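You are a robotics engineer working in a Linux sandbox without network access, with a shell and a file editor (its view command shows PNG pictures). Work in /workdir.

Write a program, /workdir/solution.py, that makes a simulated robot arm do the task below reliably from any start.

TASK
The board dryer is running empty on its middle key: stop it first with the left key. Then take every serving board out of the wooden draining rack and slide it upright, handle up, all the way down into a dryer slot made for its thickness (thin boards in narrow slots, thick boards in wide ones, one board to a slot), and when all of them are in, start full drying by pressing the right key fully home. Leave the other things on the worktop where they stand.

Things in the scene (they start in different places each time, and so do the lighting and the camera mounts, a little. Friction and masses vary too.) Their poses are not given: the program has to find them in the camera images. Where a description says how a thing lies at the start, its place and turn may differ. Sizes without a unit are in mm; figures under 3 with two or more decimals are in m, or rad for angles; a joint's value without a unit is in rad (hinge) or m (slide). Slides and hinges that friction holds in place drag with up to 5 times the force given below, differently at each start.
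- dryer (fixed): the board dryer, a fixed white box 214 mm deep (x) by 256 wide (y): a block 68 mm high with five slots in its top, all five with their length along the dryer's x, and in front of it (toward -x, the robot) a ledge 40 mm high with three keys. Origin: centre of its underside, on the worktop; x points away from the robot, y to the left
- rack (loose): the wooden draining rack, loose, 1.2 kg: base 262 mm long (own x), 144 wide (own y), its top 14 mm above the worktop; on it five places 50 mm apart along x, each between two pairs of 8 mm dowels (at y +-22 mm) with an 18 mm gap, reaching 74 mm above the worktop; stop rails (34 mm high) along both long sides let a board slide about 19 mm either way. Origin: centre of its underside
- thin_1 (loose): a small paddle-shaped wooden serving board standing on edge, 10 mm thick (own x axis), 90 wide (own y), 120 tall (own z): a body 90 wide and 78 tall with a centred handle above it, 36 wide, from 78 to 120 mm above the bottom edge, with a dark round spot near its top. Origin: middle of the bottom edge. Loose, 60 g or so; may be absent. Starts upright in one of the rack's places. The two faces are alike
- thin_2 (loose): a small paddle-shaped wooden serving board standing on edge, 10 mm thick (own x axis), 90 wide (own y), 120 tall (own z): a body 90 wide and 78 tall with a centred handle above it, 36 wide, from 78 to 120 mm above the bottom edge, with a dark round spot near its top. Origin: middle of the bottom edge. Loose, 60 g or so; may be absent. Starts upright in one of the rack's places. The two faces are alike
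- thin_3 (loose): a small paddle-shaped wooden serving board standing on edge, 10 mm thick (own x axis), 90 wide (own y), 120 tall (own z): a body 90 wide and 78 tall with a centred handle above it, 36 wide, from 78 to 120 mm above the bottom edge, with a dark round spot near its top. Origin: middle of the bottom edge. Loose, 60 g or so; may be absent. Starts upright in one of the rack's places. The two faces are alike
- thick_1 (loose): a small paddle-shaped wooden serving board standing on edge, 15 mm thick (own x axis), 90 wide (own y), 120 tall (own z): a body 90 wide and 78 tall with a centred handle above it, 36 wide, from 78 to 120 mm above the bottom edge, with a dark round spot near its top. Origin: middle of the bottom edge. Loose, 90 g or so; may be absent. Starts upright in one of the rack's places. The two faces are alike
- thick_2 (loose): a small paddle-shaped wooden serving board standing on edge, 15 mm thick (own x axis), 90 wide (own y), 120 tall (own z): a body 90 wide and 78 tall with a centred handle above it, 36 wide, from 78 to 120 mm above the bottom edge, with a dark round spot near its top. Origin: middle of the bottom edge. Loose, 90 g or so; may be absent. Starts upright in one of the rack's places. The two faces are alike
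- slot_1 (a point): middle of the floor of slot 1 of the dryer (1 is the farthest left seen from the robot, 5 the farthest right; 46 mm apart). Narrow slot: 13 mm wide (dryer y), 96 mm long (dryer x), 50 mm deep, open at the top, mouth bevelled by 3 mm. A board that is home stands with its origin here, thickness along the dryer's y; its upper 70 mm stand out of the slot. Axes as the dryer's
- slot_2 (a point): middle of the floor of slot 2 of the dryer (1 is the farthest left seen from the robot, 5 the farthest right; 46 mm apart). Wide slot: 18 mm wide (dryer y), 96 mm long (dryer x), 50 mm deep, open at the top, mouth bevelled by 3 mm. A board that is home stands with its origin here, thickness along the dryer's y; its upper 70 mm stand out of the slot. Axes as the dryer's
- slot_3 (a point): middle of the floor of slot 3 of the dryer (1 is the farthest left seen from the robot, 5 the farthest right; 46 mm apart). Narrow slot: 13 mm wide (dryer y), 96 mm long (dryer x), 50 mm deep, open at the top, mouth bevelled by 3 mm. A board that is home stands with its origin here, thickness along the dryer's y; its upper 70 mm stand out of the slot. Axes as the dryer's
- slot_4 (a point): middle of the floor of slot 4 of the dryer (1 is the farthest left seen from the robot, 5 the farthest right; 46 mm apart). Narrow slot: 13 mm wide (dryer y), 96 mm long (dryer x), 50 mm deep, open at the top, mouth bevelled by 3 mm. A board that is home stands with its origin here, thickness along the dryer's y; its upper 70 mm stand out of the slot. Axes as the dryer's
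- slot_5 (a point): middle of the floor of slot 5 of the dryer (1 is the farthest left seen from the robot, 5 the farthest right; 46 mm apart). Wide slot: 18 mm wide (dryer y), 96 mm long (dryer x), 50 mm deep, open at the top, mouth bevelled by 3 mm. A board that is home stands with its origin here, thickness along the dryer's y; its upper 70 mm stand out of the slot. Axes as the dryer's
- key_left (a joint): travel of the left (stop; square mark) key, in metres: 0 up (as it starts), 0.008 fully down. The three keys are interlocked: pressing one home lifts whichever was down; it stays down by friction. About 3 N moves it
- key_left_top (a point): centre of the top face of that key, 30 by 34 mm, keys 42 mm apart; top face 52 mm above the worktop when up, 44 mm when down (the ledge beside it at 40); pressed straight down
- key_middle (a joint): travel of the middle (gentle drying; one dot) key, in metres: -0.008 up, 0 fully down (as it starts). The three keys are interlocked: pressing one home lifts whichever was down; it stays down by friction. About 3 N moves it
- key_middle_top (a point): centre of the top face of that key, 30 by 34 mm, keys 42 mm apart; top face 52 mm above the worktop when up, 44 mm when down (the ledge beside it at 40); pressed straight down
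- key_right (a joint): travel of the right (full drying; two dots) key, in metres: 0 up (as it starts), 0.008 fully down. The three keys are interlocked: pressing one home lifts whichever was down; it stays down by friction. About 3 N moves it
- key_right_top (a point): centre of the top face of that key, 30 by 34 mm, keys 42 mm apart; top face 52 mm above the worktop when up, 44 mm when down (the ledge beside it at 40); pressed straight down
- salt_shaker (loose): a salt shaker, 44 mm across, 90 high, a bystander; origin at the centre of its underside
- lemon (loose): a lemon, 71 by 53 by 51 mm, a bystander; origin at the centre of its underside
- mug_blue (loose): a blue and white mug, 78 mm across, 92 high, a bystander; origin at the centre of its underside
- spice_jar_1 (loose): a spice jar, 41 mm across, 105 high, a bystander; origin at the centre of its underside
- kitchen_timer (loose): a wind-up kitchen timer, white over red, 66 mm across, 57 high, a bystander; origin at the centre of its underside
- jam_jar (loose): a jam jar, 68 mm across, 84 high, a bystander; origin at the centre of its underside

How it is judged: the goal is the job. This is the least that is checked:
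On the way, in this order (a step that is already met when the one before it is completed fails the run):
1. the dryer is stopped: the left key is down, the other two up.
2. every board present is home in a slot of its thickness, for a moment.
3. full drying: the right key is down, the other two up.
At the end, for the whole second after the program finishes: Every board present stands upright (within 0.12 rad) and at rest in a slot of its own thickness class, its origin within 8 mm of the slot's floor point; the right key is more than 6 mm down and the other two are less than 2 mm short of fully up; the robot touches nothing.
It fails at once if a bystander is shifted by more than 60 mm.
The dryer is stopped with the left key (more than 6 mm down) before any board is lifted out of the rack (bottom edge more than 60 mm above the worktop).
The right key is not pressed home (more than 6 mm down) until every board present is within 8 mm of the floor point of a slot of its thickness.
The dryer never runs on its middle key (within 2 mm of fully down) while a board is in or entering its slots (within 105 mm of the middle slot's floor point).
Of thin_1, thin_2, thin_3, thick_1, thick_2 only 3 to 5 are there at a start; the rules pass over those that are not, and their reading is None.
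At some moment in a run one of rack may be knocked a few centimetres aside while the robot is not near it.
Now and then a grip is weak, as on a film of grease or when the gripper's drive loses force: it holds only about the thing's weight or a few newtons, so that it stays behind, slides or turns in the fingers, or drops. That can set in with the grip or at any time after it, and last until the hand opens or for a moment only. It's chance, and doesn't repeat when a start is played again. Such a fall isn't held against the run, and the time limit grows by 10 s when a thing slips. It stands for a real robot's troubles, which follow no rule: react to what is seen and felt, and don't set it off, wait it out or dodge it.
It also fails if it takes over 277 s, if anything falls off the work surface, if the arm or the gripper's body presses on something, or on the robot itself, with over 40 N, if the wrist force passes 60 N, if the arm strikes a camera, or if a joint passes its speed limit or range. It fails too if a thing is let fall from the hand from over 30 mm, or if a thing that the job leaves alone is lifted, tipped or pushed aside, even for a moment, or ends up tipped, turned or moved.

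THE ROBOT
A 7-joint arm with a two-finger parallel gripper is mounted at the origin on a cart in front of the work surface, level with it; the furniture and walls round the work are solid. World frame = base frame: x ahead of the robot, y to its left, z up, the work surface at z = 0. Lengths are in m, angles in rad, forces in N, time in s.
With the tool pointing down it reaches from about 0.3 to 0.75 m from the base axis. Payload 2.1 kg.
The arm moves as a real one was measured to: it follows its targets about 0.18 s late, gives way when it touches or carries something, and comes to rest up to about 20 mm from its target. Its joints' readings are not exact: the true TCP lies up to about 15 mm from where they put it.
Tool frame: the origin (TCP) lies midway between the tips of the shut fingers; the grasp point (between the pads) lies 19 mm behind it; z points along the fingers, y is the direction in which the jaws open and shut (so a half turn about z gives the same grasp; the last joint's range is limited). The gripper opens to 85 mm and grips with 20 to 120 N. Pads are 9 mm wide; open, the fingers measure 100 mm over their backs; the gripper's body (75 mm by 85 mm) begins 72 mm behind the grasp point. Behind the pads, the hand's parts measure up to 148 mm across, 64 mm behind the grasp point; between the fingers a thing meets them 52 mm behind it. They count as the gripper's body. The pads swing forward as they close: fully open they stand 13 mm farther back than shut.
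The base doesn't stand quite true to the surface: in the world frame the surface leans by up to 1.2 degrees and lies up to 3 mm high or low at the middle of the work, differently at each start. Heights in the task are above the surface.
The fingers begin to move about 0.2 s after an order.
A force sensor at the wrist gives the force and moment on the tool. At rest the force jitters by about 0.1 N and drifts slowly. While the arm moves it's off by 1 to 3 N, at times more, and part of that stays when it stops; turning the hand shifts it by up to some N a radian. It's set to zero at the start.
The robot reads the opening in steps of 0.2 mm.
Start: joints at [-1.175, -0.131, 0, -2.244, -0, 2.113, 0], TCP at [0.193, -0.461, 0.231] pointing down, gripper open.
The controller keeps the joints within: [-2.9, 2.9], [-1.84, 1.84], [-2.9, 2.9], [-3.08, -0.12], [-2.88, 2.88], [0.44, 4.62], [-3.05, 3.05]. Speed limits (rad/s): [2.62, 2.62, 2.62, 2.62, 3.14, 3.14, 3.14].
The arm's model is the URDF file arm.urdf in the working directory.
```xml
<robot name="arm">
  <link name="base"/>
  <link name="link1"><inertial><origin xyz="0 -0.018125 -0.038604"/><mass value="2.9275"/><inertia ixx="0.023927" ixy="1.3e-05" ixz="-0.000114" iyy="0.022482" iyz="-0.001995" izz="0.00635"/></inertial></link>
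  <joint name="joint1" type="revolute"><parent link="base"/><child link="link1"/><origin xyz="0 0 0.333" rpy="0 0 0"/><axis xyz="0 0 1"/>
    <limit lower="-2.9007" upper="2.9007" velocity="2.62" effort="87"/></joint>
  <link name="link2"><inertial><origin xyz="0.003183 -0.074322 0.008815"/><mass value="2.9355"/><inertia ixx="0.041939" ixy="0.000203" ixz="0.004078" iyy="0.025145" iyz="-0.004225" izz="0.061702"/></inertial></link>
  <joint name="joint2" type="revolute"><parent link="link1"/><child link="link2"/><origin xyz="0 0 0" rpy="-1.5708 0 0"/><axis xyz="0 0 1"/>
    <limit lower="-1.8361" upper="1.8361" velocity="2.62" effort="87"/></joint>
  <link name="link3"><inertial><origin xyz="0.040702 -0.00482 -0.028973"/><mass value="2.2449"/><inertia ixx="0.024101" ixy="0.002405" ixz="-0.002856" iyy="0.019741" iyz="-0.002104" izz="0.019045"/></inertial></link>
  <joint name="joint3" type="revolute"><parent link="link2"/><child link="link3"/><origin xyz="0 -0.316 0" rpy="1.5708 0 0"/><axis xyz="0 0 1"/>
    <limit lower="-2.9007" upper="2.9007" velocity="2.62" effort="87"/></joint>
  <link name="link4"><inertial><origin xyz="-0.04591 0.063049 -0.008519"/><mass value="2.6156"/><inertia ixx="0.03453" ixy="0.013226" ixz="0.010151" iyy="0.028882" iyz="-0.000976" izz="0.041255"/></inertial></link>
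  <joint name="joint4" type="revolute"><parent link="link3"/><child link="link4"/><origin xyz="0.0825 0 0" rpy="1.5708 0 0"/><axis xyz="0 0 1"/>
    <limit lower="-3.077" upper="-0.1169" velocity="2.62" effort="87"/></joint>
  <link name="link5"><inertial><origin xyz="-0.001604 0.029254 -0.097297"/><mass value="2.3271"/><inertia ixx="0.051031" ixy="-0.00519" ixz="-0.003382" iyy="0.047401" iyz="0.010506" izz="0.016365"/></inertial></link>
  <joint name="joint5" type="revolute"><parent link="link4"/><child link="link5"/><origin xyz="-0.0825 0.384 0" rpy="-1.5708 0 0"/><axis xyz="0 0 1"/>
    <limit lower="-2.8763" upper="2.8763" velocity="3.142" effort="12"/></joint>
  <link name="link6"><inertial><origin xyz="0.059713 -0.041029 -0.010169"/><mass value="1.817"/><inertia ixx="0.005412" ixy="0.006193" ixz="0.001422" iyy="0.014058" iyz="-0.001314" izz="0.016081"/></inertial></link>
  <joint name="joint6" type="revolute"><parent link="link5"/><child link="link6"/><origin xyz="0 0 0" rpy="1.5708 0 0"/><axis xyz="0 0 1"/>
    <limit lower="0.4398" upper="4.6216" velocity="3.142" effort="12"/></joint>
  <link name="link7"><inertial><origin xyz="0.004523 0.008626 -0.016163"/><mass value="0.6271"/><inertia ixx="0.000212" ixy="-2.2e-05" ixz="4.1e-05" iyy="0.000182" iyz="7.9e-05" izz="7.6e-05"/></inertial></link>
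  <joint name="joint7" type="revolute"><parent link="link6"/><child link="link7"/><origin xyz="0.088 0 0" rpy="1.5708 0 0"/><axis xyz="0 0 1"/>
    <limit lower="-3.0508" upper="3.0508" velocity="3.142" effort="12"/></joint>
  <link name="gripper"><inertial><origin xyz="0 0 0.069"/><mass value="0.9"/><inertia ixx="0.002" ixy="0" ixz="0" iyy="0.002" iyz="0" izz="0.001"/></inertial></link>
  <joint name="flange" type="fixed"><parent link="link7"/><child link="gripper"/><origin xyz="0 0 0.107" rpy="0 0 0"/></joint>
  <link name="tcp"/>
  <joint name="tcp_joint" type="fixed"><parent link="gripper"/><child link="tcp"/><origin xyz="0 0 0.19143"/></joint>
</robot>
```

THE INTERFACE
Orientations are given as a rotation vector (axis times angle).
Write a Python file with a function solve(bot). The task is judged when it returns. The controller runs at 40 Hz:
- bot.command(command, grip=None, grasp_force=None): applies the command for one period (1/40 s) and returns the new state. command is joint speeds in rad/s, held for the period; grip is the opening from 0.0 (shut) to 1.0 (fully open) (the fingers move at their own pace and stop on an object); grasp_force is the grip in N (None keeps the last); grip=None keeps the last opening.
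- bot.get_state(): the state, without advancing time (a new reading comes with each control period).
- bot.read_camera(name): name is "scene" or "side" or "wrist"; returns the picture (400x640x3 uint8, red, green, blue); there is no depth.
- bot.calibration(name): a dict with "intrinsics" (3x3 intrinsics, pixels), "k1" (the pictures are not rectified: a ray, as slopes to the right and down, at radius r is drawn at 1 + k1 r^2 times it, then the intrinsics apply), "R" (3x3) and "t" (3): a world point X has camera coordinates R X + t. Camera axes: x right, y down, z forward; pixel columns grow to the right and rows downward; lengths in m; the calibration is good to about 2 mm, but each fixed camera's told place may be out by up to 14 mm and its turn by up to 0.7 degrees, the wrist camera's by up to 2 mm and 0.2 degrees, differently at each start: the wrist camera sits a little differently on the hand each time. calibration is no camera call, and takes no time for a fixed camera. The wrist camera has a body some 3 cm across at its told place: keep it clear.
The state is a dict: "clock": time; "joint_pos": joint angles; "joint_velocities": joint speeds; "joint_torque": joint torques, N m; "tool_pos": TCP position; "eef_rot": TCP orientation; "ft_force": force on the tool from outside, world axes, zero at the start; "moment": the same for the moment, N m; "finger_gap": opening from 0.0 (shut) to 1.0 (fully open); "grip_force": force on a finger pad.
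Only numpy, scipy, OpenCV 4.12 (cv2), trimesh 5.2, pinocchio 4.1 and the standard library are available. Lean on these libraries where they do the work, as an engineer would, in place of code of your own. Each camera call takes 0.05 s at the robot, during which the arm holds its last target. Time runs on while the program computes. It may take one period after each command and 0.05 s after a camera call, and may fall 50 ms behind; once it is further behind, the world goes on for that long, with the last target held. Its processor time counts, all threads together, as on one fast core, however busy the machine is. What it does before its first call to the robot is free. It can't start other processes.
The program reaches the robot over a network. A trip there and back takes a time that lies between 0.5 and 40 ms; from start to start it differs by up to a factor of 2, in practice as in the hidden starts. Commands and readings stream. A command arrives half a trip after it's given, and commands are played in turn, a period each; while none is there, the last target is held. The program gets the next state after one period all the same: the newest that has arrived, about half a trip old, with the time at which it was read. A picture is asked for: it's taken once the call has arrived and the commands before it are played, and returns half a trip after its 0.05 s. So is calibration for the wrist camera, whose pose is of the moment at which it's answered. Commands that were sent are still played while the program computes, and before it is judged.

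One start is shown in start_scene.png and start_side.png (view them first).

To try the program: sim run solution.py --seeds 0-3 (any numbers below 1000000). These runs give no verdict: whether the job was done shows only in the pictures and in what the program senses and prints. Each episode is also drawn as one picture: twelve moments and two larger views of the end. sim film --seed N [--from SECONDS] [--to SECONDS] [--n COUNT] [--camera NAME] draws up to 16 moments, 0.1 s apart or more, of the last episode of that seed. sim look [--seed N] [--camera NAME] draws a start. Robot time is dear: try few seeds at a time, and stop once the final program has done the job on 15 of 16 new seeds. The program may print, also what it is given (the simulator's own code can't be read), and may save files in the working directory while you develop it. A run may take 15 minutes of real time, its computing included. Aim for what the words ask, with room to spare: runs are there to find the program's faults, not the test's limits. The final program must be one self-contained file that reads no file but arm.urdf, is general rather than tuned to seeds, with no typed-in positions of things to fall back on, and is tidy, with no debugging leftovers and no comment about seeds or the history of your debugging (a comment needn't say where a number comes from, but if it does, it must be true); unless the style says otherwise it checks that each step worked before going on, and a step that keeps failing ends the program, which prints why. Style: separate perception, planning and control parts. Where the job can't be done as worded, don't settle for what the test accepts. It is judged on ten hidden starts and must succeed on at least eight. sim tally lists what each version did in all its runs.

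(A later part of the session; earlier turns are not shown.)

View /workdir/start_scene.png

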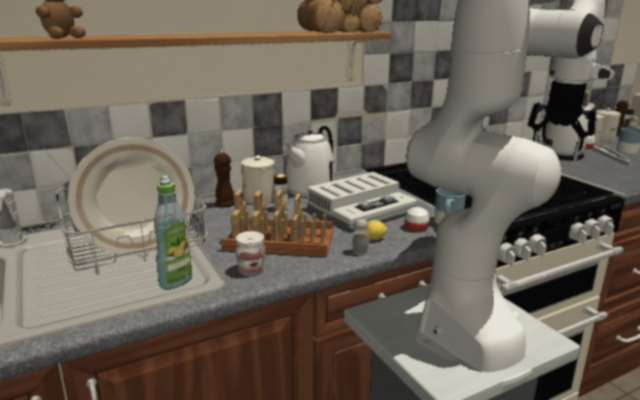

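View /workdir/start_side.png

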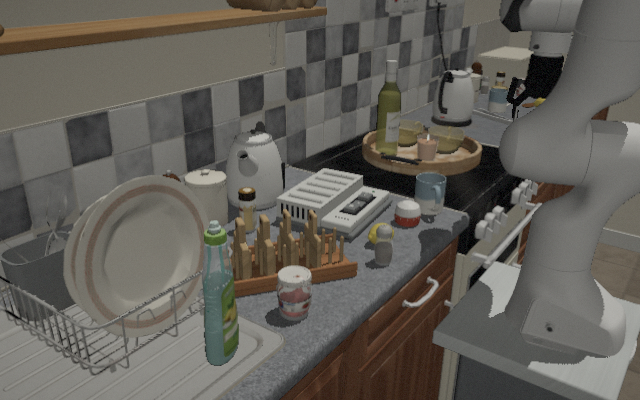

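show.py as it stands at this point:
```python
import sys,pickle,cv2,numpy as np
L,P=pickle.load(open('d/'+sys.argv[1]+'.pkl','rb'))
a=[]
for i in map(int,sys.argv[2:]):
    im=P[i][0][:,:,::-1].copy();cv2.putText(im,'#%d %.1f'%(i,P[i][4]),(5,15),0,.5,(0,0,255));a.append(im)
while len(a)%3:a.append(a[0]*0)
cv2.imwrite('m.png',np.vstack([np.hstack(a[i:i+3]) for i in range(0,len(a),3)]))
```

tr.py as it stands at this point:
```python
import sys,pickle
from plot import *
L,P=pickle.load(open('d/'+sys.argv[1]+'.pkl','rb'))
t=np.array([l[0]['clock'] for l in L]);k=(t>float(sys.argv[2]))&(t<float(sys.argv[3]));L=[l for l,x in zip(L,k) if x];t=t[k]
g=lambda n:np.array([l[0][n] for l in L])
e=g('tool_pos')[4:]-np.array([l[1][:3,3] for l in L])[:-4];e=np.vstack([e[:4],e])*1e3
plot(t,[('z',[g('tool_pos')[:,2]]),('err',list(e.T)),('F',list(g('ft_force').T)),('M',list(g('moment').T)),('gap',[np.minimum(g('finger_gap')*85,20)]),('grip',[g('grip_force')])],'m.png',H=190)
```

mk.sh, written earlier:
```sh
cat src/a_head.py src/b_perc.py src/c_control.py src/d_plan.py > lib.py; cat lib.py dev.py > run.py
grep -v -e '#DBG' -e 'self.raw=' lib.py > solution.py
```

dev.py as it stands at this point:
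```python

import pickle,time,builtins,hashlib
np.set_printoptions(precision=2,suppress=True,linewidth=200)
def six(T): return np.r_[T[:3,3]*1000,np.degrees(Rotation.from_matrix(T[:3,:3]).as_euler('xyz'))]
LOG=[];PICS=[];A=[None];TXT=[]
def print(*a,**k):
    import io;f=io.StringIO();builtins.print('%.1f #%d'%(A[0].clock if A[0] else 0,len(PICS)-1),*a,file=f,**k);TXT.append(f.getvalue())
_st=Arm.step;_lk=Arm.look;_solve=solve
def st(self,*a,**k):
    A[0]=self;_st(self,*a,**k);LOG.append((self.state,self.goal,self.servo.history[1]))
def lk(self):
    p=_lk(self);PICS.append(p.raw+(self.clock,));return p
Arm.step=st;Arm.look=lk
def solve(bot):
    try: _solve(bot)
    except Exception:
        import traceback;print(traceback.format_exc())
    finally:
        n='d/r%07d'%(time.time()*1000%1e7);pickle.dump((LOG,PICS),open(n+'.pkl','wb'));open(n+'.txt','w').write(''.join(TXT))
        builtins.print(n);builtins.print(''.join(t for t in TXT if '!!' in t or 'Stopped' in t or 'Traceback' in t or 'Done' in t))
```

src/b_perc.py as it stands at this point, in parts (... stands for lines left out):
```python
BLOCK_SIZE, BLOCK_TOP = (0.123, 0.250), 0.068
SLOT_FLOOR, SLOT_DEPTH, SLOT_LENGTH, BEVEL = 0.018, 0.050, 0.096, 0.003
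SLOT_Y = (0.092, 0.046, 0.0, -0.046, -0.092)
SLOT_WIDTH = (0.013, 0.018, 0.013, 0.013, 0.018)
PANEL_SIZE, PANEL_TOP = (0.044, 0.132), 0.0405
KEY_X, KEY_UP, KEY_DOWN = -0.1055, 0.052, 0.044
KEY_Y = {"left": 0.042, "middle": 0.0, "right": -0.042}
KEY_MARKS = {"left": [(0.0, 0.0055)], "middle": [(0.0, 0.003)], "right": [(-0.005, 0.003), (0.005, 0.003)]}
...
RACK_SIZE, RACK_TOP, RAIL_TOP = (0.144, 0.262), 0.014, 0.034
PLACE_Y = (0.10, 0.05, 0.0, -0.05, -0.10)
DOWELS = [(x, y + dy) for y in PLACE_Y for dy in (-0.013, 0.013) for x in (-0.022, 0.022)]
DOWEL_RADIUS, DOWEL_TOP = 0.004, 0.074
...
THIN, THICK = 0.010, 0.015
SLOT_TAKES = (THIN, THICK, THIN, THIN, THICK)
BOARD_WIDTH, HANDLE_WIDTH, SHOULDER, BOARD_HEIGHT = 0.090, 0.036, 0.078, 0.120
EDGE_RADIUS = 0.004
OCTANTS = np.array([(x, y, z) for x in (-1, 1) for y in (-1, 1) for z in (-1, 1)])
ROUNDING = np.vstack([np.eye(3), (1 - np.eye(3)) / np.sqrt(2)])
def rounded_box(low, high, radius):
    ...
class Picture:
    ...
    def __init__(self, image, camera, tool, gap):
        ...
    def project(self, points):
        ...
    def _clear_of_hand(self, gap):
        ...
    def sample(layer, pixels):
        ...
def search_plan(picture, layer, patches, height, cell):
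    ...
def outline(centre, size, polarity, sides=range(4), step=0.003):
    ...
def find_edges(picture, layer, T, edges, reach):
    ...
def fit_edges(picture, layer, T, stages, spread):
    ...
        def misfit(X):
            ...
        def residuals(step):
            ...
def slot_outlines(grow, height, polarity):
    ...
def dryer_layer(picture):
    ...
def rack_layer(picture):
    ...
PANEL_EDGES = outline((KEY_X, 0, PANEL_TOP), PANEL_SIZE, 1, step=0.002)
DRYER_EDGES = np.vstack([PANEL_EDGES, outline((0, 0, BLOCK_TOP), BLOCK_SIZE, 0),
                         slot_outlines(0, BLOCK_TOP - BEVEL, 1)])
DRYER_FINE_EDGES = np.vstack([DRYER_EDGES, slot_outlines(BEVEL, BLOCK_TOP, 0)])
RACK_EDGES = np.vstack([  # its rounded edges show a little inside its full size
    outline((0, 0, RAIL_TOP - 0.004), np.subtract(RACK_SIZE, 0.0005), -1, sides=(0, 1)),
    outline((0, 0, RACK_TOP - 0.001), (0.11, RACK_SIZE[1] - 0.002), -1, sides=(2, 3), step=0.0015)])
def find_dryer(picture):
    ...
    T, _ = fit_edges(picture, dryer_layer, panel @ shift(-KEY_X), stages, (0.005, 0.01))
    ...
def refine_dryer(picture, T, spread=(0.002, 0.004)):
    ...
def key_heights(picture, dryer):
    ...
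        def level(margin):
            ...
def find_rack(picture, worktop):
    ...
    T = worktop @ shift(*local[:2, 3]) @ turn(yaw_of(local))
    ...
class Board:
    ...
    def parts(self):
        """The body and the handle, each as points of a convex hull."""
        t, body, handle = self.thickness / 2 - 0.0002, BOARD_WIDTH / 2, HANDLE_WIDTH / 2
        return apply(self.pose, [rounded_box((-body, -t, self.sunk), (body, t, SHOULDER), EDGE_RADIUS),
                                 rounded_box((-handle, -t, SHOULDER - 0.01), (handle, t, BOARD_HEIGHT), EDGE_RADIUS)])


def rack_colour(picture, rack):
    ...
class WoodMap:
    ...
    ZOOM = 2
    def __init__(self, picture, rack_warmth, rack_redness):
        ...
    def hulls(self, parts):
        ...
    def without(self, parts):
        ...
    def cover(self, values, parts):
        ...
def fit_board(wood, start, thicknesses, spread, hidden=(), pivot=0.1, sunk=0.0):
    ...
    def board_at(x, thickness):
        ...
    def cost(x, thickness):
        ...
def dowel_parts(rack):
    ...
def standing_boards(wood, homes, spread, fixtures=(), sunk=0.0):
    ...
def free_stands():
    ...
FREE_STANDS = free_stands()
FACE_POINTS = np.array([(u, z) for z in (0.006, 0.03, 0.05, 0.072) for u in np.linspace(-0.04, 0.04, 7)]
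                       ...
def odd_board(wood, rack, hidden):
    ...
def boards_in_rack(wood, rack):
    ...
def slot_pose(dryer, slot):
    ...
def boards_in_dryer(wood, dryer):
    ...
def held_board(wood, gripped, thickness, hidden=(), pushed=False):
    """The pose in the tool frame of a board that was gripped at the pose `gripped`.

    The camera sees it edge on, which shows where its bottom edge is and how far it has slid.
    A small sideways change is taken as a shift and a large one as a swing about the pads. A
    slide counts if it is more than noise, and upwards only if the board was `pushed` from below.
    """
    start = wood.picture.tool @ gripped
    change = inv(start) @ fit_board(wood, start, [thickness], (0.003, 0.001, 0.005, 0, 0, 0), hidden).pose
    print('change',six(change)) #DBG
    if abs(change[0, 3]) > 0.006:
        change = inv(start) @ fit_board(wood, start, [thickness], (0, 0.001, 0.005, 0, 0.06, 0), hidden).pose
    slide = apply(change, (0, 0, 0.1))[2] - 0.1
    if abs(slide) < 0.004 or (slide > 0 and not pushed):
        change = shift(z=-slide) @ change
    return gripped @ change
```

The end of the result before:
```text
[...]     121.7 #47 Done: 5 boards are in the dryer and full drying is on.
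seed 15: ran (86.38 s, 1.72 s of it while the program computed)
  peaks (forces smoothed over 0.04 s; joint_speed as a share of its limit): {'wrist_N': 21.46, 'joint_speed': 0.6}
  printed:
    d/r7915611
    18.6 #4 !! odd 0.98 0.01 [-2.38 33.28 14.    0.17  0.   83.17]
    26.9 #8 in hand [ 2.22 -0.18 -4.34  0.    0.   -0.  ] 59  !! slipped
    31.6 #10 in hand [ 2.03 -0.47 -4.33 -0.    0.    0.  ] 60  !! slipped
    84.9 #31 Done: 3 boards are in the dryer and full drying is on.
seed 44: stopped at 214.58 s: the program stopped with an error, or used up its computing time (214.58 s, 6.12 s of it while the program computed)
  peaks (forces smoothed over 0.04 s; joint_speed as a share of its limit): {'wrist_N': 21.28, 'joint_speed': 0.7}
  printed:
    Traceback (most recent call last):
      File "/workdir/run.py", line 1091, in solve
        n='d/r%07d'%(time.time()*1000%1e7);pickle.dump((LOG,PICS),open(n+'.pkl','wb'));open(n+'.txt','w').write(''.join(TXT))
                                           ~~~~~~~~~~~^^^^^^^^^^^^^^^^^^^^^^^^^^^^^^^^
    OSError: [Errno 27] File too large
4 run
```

```bash
cd /workdir; ls -lt d | head -4; python - <<'E'
s=open('dev.py').read()
s=s.replace("pickle.dump((LOG,PICS),open(n+'.pkl','wb'));open(n+'.txt','w').write(''.join(TXT))","open(n+'.txt','w').write(''.join(TXT));pickle.dump((LOG,PICS[:70]),open(n+'.pkl','wb'))")
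open('dev.py','w').write(s)
E
sim film --seed 44 --from 17 --to 62 --n 16 --camera wrist; ls -t pics | head -3; grep -E "#([5-9]|10) " d/r7976561.txt d/r7915611.txt | cut -d: -f2-
```

```text
total 715192
-rw-r--r-- 1 agent agent 67108864 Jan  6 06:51 r8269399.pkl
-rw-r--r-- 1 agent agent     6573 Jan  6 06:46 r7976561.txt
-rw-r--r-- 1 agent agent 40245255 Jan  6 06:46 r7976561.pkl
picture: /workdir/pics/part_1_44.png
part_1_44.png
film_31_44.png
film_31_15.png
21.2 #5 near 0.98 0.01 [ -14.81 -100.41  114.82    0.31   -0.      0.39] [-0.77 -0.49  0.    0.    0.   -0.  ]
23.8 #6 gripped 0.97 0.01 [-1.3   0.73  0.   -0.    0.   -0.  ]
25.3 #7 change [ 1.58  0.   -4.   -0.    0.   -0.  ]
25.3 #7 in hand [ 1.58  0.   -4.   -0.    0.   -0.  ] 59  !! slipped
27.4 #8 change [ 2.   -0.09 -4.63  0.    0.   -0.  ]
27.4 #8 in hand [ 2.   -0.09 -4.63  0.    0.   -0.  ] 59  !! slipped
28.7 #9 change [ 1.61  0.03 -3.75 -0.    0.    0.  ]
28.7 #9 in hand [ 1.61  0.03  0.   -0.    0.    0.  ] 59  
28.7 #9 dryer share 0.78
32.8 #10 change [ 2.6   0.   -5.18  0.    0.   -0.  ]
32.8 #10 in hand [ 2.6   0.   -5.18  0.    0.   -0.  ] 60  !! slipped
32.8 #10 insert 3 True [ 2.01  0.09 -1.68 -0.06 -0.12 -0.02]
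20.9 #5 near 0.97 0.01 [ -1.56  33.69 114.     0.29   0.    83.31] [ 0.5  -0.46 -0.    0.    0.    0.14]
23.4 #6 gripped 0.97 0.01 [-1.3  -1.23  0.   -0.    0.   -0.  ]
24.9 #7 change [ 1.79 -0.23 -3.49  0.    0.   -0.  ]
24.9 #7 in hand [ 1.79 -0.23 -0.    0.    0.   -0.  ] 59  
26.9 #8 change [ 2.22 -0.18 -4.34  0.    0.   -0.  ]
26.9 #8 in hand [ 2.22 -0.18 -4.34  0.    0.   -0.  ] 59  !! slipped
28.5 #9 change [ 2.01 -0.19 -3.82  0.    0.   -0.  ]
28.5 #9 in hand [ 2.01 -0.19  0.    0.    0.   -0.  ] 59  
28.5 #9 dryer share 0.84
31.6 #10 change [ 2.03 -0.47 -4.33 -0.    0.    0.  ]
31.6 #10 in hand [ 2.03 -0.47 -4.33 -0.    0.    0.  ] 60  !! slipped
31.6 #10 insert 3 True [ 0.96 -0.89 -2.14 -0.03 -0.13 -0.04]
```

View /workdir/pics/part_1_44.png

View /workdir/pics/film_31_44.png

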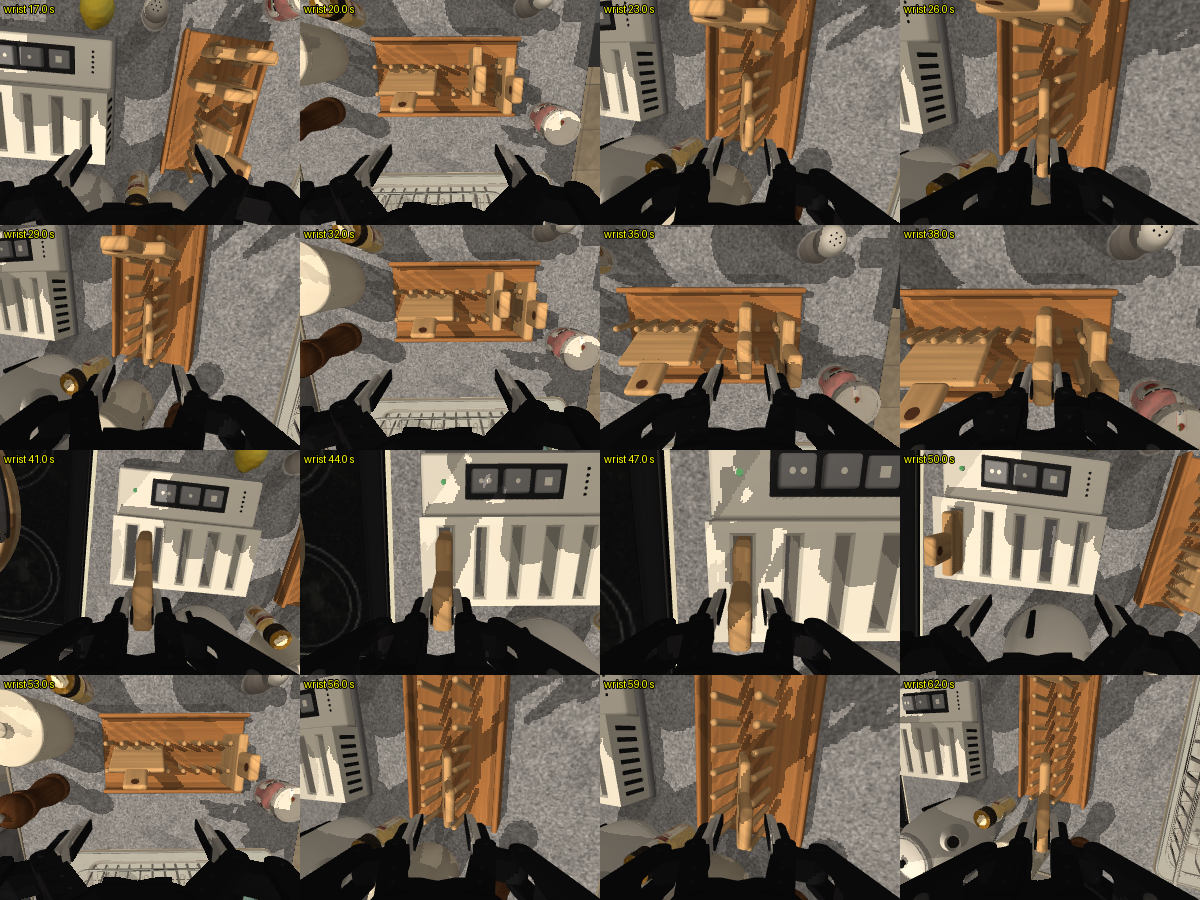

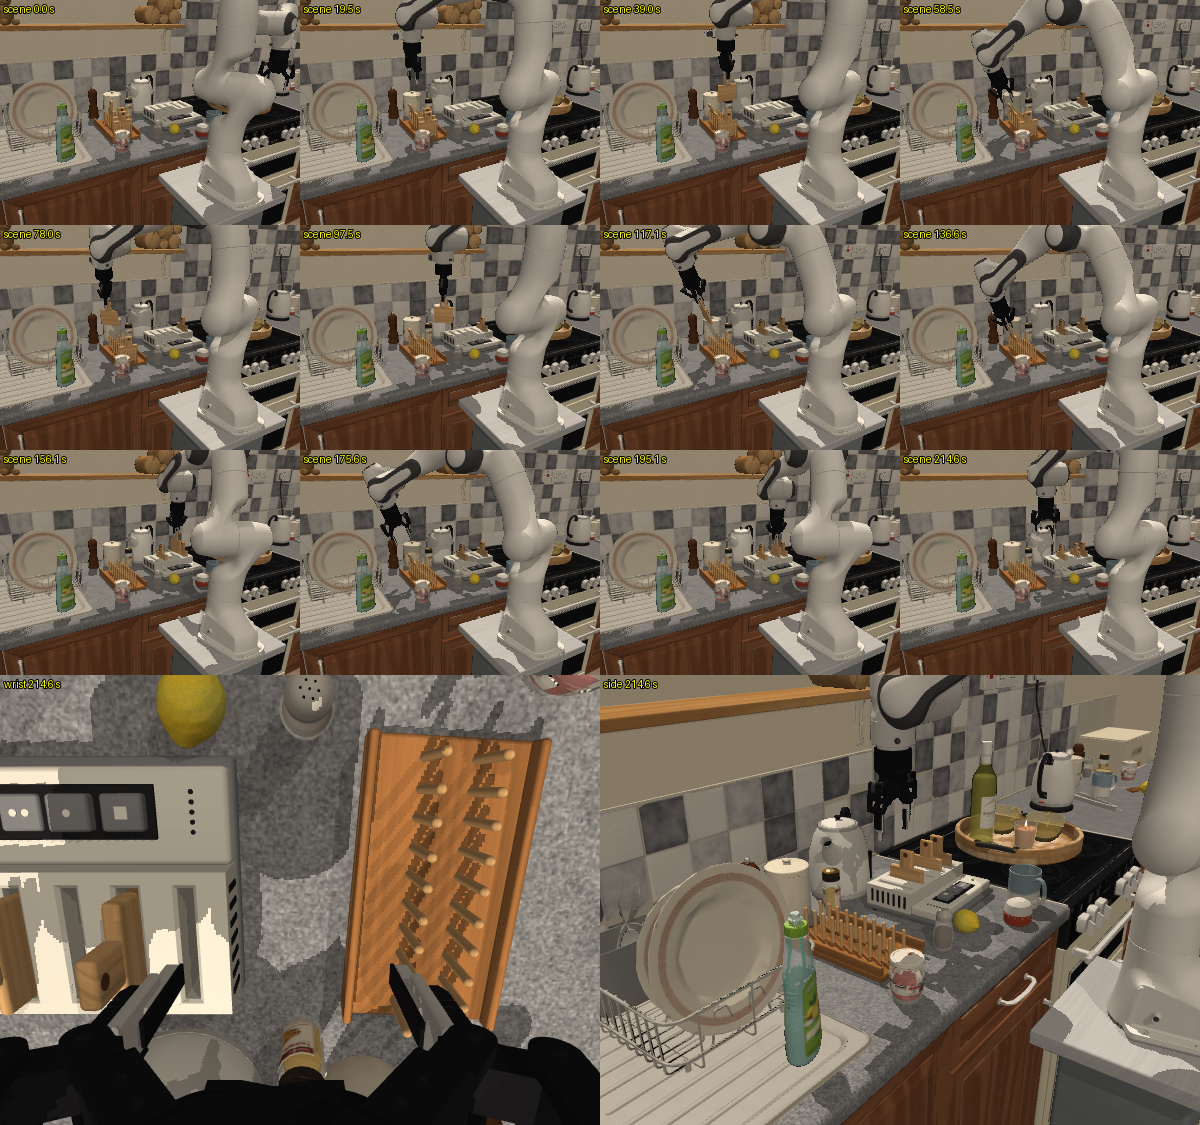

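```bash
cd /workdir; rm d/r8269399.pkl; python - <<'E'
s=open('src/b_perc.py').read()
def rep(a,b):
    global s
    assert a in s,a
    s=s.replace(a,b)
rep('''        t, body, handle = self.thickness / 2 - 0.0002, BOARD_WIDTH / 2, HANDLE_WIDTH / 2
''','''        t, body, handle = self.thickness / 2 - 0.0002, BOARD_WIDTH / 2 - 0.0005, HANDLE_WIDTH / 2 - 0.0008
''')
rep('"""The body and the handle, each as points of a convex hull."""','"""The body and the handle as points of convex hulls, slightly slim, as they show in a WoodMap."""')
rep("abs(slide) < 0.004","abs(slide) < 0.006")
open('src/b_perc.py','w').write(s)
E
sh mk.sh; sim run run.py --seeds 44 | grep -v drawn; cat $(ls -t d/r*.txt | head -1) | grep -v share | cut -c1-170 | head -90
```

```text
seed 44: ran (227.2 s, 6.88 s of it while the program computed)
  peaks (forces smoothed over 0.04 s; joint_speed as a share of its limit): {'wrist_N': 21.53, 'joint_speed': 0.7}
  printed:
    d/r8966378
    19.5 #5 !! odd 0.58 0.015 [  6.34 -65.36  14.2    5.15  -0.05  26.06]
    19.5 #5 !! too few
    20.8 #6 !! odd 0.94 0.015 [-11.34 -60.65  17.44  21.36  -1.01  90.36]
    28.0 #10 in hand [ 0.1   0.01  0.    0.    0.   -0.  ] 16 !! weak 
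    28.0 #10 !! set down
    32.8 #11 !! odd 0.68 0.01 [ 10.06 -73.    14.06   2.75   0.05  22.91]
    32.8 #11 !! too few
    34.1 #12 !! odd 0.91 0.015 [-11.15 -59.26  17.32  20.69  -3.7   90.06]
    53.7 #20 !! odd 0.67 0.01 [  9.95 -72.65  14.08   3.26   0.08  22.24]
    53.7 #20 !! too few
    54.8 #21 !! odd 0.91 0.015 [-11.6  -59.11  17.49  21.21  -3.85  90.35]
    68.5 #28 !! jam
    71.2 #30 !! jam
    73.9 #32 !! jam
    79.4 #33 !! set down
    89.5 #35 !! odd 0.91 0.015 [-11.78 -63.17  17.65  21.93  -1.96  90.1 ]
    107.6 #43 !! odd 0.92 0.015 [-11.68 -64.37  17.66  22.05  -1.06  90.42]
    114.2 #47 in hand [-0.13  0.3   0.   -0.    0.   -0.  ] 1 !! weak 
    114.2 #47 !! set down
    119.1 #48 !! odd 0.67 0.01 [  8.72 -74.22  14.1    3.55   0.07  22.89]
    119.1 #48 !! too few
    120.2 #49 !! odd 0.93 0.015 [-11.57 -64.45  17.54  21.59  -1.96  90.23]
    134.5 #56 !! jam
    137.3 #58 !! jam
    140.2 #60 !! jam
    145.7 #61 !! set down
    155.8 #63 !! odd 0.86 0.015 [-11.68 -62.35  17.75  21.8   -4.97  90.41]
    170.2 #70 !! jam
    173.0 #72 !! jam
    175.9 #74 !! jam
    181.4 #75 !! set down
    191.4 #77 !! odd 0.67 0.01 [ 10.22 -78.6   14.07   3.07   0.13  20.26]
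    191.4 #77 !! too few
    192.5 #78 !! odd 0.92 0.015 [-11.49 -68.53  17.63  21.87  -1.94  90.03]
    225.4 #89 Done: 3 boards are in the dryer and full drying is on.
1 run
13.3 #2 press [-1.98 -0.94  6.55  0.15 -0.39  0.01]
16.6 #3 {'left': np.float64(0.0445), 'middle': np.float64(0.052000000000000005), 'right': np.float64(0.052750000000000005)}
19.5 #5 odd 0.79 [ 12. -80.  25.]
19.5 #5 !! odd 0.58 0.015 [  6.34 -65.36  14.2    5.15  -0.05  26.06]
19.5 #5   rack 0.015 0.99 [-7.42 47.96 14.8   0.07  0.   -0.04]
19.5 #5   rack 0.015 0.99 [ 7.25 97.86 15.52  0.02  0.   -0.16]
19.5 #5 !! too few
20.8 #6 odd 1.0 [ -0.   -60.    85.01]
20.8 #6 !! odd 0.94 0.015 [-11.34 -60.65  17.44  21.36  -1.01  90.36]
20.8 #6 odd 0.06 [  4.    84.   -75.01]
20.8 #6   rack 0.015 0.94 [-11.34 -60.65  17.44  21.36  -1.01  90.36]
20.8 #6   rack 0.015 0.97 [-7.62 47.97 15.74  0.17 -0.    0.17]
20.8 #6   rack 0.015 0.97 [ 7.28 98.09 15.13  0.22 -0.    0.11]
23.8 #7 near 0.93 0.01 [ 27.55 -61.43 109.61 -19.8    2.56 -85.52] [ 1.81  5.48  0.08  1.53 -1.5   3.83]
24.4 #8 near 0.93 0.015 [ 27.46 -61.24 109.64 -20.72   2.32 -86.16] [-0.59 -1.69  0.02 -0.92  0.22 -0.6 ]
27.7 #9 gripped 1.0 0.01 [-3.33 -0.71 -0.   -0.    0.    0.  ]
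28.0 #10 change [ 0.1   0.01  1.53  0.    0.   -0.  ]
28.0 #10 in hand [ 0.1   0.01  0.    0.    0.   -0.  ] 16 !! weak 
28.0 #10 !! set down
28.9 #10 set down [-0.24 -0.05  2.22  0.08 -0.02  0.08]
32.8 #11 odd 0.82 [ 12. -80.  25.]
32.8 #11 !! odd 0.68 0.01 [ 10.06 -73.    14.06   2.75   0.05  22.91]
32.8 #11   rack 0.015 0.99 [-7.49 48.09 14.97 -0.01  0.    0.03]
32.8 #11   rack 0.015 0.99 [ 7.43 98.06 15.45 -0.06 -0.   -0.17]
32.8 #11 !! too few
34.1 #12 odd 1.0 [ -0.   -60.    70.01]
34.1 #12 !! odd 0.91 0.015 [-11.15 -59.26  17.32  20.69  -3.7   90.06]
34.1 #12 odd 0.06 [  4.    84.   -75.01]
34.1 #12   rack 0.015 0.91 [-11.15 -59.26  17.32  20.69  -3.7   90.06]
34.1 #12   rack 0.015 0.97 [-7.45 48.02 14.99  0.21 -0.    0.13]
34.1 #12   rack 0.015 0.97 [ 7.36 97.92 15.47  0.27 -0.    0.26]
36.7 #13 near 0.99 0.015 [ -8.96  47.21 114.99   1.14  -0.     0.35] [-1.51 -0.45 -0.   -0.    0.   -0.  ]
39.3 #14 gripped 1.0 0.015 [-1.61 -0.68  0.    0.    0.   -0.  ]
40.9 #15 change [-0.01  0.    0.08  0.    0.   -0.  ]
40.9 #15 in hand [-0.01  0.    0.    0.    0.   -0.  ] 58  
43.1 #16 change [ 0.89 -0.07 -1.38 -0.    0.   -0.  ]
43.1 #16 in hand [ 0.89 -0.07  0.   -0.    0.   -0.  ] 58  
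44.7 #17 change [ 0.58  0.13 -0.93 -0.    0.   -0.  ]
44.7 #17 in hand [ 0.58  0.13  0.   -0.    0.   -0.  ] 58  
48.1 #18 change [-0.35  0.25  0.48  0.    0.   -0.  ]
48.1 #18 in hand [-0.35  0.25  0.    0.    0.   -0.  ] 59  
48.1 #18 insert 4 False [ 0.08 -0.11  2.24 -0.07 -0.14 -0.11]
51.1 #19   slot 4 0.96 [ 0.69  1.17  3.62  0.29 -0.01 -0.32]
53.7 #20 odd 0.82 [ 12. -80.  25.]
53.7 #20 !! odd 0.67 0.01 [  9.95 -72.65  14.08   3.26   0.08  22.24]
53.7 #20   rack 0.015 0.99 [ 7.36 97.82 16.09  0.18  0.   -0.16]
53.7 #20 !! too few
54.8 #21 odd 1.0 [ -0.   -60.    70.01]
54.8 #21 !! odd 0.91 0.015 [-11.6  -59.11  17.49  21.21  -3.85  90.35]
54.8 #21 odd 0.06 [ 20. -72.  35.]
54.8 #21   rack 0.015 0.91 [-11.6  -59.11  17.49  21.21  -3.85  90.35]
54.8 #21   rack 0.015 0.97 [ 7.43 98.11 15.36  0.29 -0.    0.34]
57.7 #22 near 0.93 0.01 [ 27.7  -66.64 109.21 -19.52   5.24 -85.9 ] [ 3.68  6.41 -0.03  1.68 -1.35  3.5 ]
58.4 #23 near 0.91 0.015 [ 27.96 -67.12 109.09 -20.18   5.12 -86.22] [ 0.31 -0.89 -0.04 -0.66  0.11 -0.3 ]
61.0 #24 gripped 0.99 0.01 [-7.78 -0.42 -0.    0.    0.   -0.  ]
62.6 #25 change [-0.4   0.16  2.96 -0.    0.    0.  ]
62.6 #25 in hand [-0.4   0.16  0.   -0.    0.    0.  ] 58  
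65.0 #26 change [0.41 0.2  0.01 0.   0.   0.  ]
65.0 #26 in hand [0.41 0.2  0.   0.   0.   0.  ] 58  
66.5 #27 change [ 0.26  0.19  0.17 -0.    0.    0.  ]
66.5 #27 in hand [ 0.26  0.19  0.   -0.    0.    0.  ] 58  
68.5 #28 change [ 0.5   0.18  0.39  0.    0.   -0.  ]
68.5 #28 in hand [ 0.5   0.18  0.    0.    0.   -0.  ] 59  
68.5 #28 insert 3 True [ 2.16 -0.01 54.25 -0.04 -0.4  -0.06]
68.5 #28 !! jam
69.8 #29 change [ 0.26  0.19 -0.29 -0.    0.    0.  ]
69.8 #29 in hand [ 0.26  0.19  0.   -0.    0.    0.  ] 58  
71.2 #30 change [ 0.36  0.2   0.18 -0.    0.    0.  ]
71.2 #30 in hand [ 0.36  0.2   0.   -0.    0.    0.  ] 58  
71.2 #30 insert 3 True [ 1.41 -0.14 54.92 -0.06 -0.21  0.18]
71.2 #30 !! jam
72.5 #31 change [0.42 0.2  0.01 0.   0.   0.  ]
72.5 #31 in hand [ 0.42  0.2  -0.    0.    0.    0.  ] 58  
73.9 #32 change [ 0.25  0.19 -0.16 -0.    0.    0.  ]
73.9 #32 in hand [ 0.25  0.19  0.   -0.    0.    0.  ] 58  
73.9 #32 insert 3 True [ 0.98 -0.6  54.94 -0.05 -0.2   0.02]
73.9 #32 !! jam
77.6 #33 change [ 0.04 -0.07  0.68  0.    0.    0.  ]
77.6 #33 in hand [ 0.04 -0.07 -0.    0.    0.    0.  ] 58  
79.4 #33 !! set down
82.9 #33 set down [ 0.97  0.85  0.34 -0.1   0.17  0.04]
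86.8 #34   slot 4 0.95 [ 0.53  1.    4.21  0.03 -0.08 -0.44]
89.5 #35 odd 0.93 [ -0.   -64.    80.01]
89.5 #35 !! odd 0.91 0.015 [-11.78 -63.17  17.65  21.93  -1.96  90.1 ]
89.5 #35 odd 0.03 [ -4. -68.  60.]
89.5 #35   rack 0.015 0.91 [-11.78 -63.17  17.65  21.93  -1.96  90.1 ]
89.5 #35   rack 0.015 0.99 [ 7.58 98.21 15.04  0.09  0.   -0.19]
91.4 #36 near 1.0 0.015 [  6.53  97.68 115.04   0.6   -0.     0.28] [-1.05 -0.37 -0.   -0.    0.   -0.  ]
94.0 #37 gripped 1.0 0.015 [-1.06 -0.46  0.    0.    0.    0.  ]
95.6 #38 change [-1.25 -0.24  2.07  0.    0.   -0.  ]
```

```bash
cd /workdir; python show.py r8966378 20 21 22 23 24 25 27 28 33
```

View /workdir/m.png

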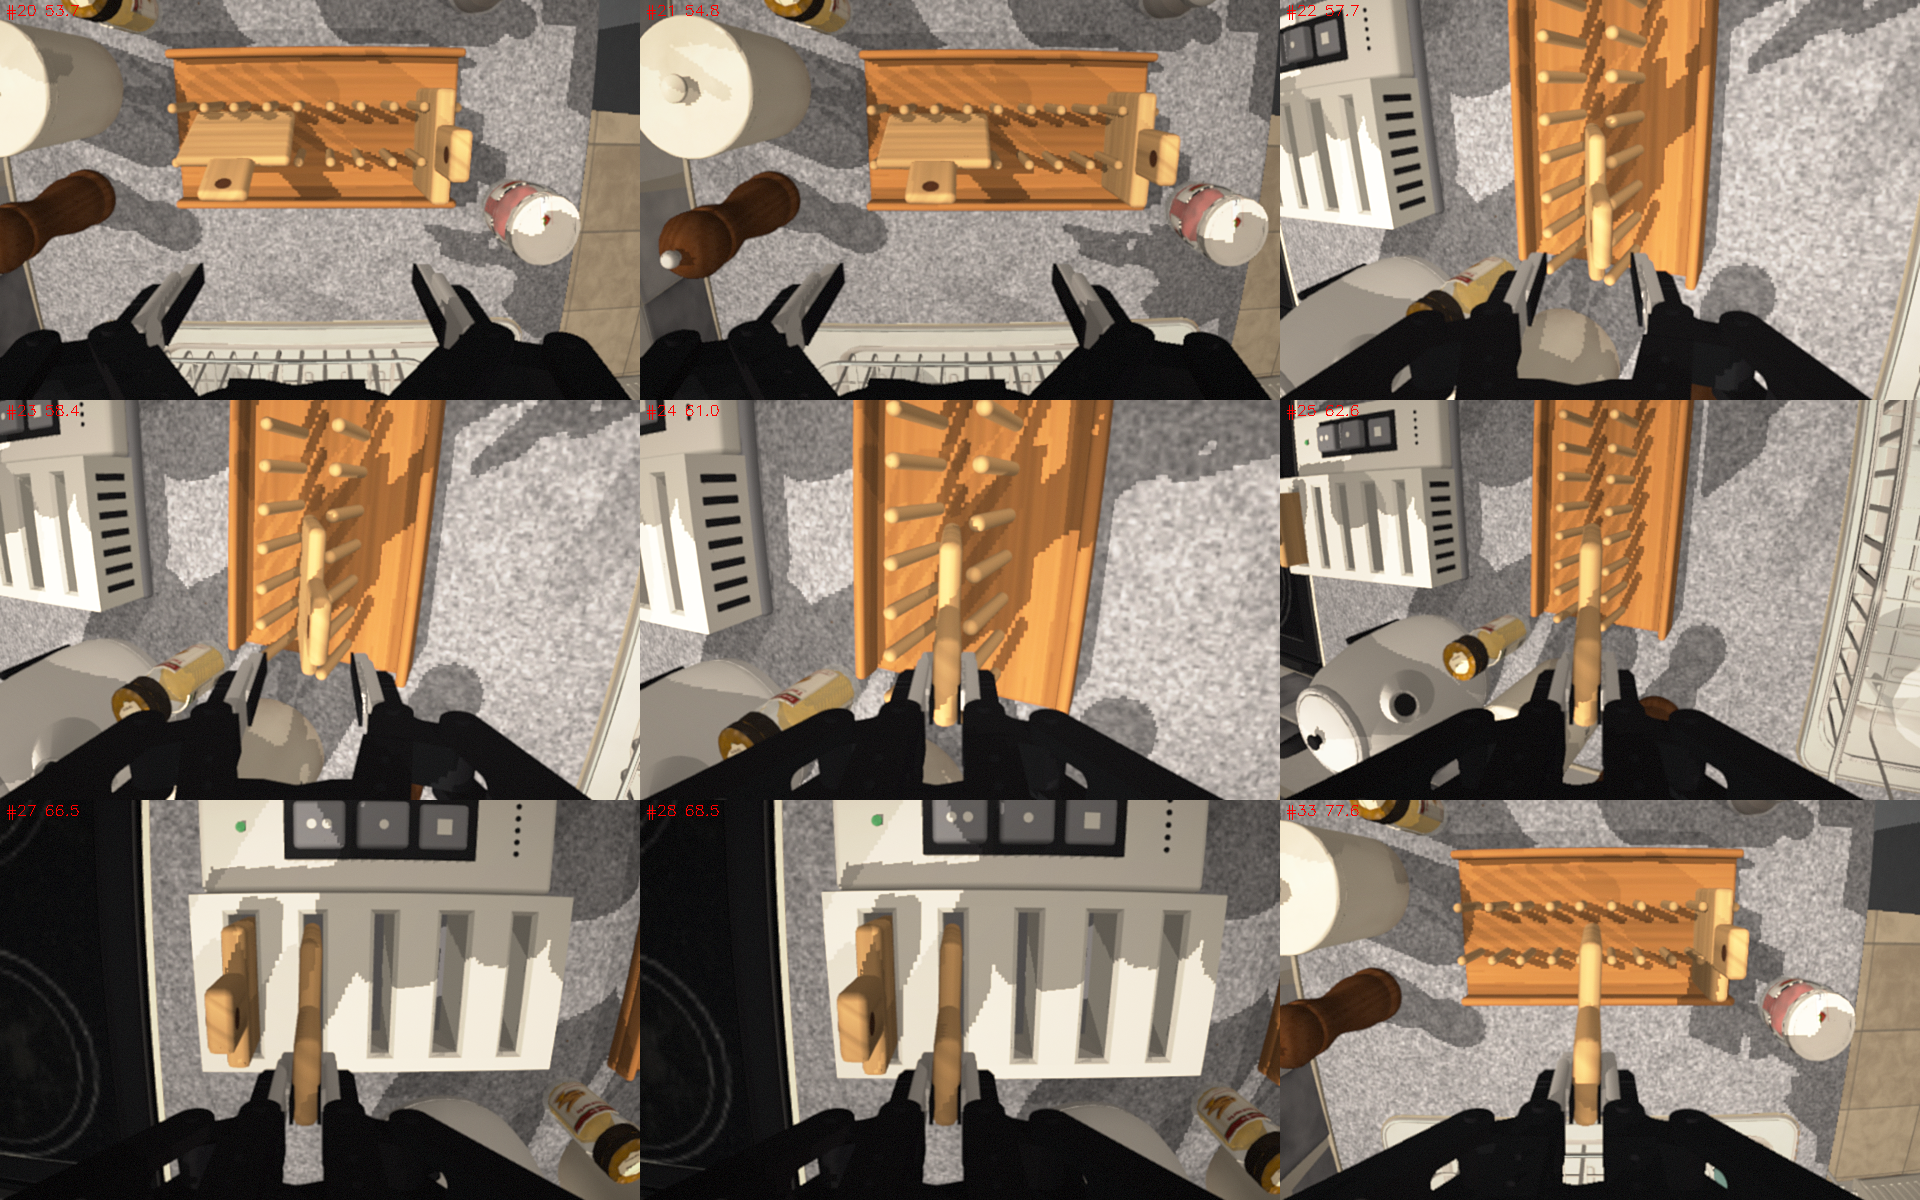

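```bash
cd /workdir; python tr.py r8966378 59 75; cat > t9.py <<'E'
exec(open('ld.py').read())
P=load('r8966378');o=[]
for i,t in ((16,THICK),(17,THICK),(24,THIN),(26,THIN),(27,THIN),(28,THIN)):
    p=P[i];w=WoodMap(p,1.02,.55);b=fit_board(w,p.tool@inv(GRIP),[t],(.004,.002,.004,0,0,0));print(six(GRIP@inv(p.tool)@b.pose))
    o.append(contour(p,b.parts(),big(p.image[:,:,::-1],4),4)[100*4:360*4,275*4:345*4])
cv2.imwrite('m2.png',np.hstack(o))
E
python t9.py
```

View /workdir/m.png

View /workdir/m2.png

```text
[-0.63 -0.74 -1.49 -0.    0.   -0.  ]
[-1.03 -0.55 -1.04 -0.    0.   -0.  ]
[-8.6  -0.41  3.7   0.    0.   -0.  ]
[-6.86 -0.22 -0.8  -0.    0.    0.  ]
[-7.28 -0.26  0.4  -0.    0.    0.  ]
[-7.3  -0.26  0.42 -0.    0.    0.  ]
```

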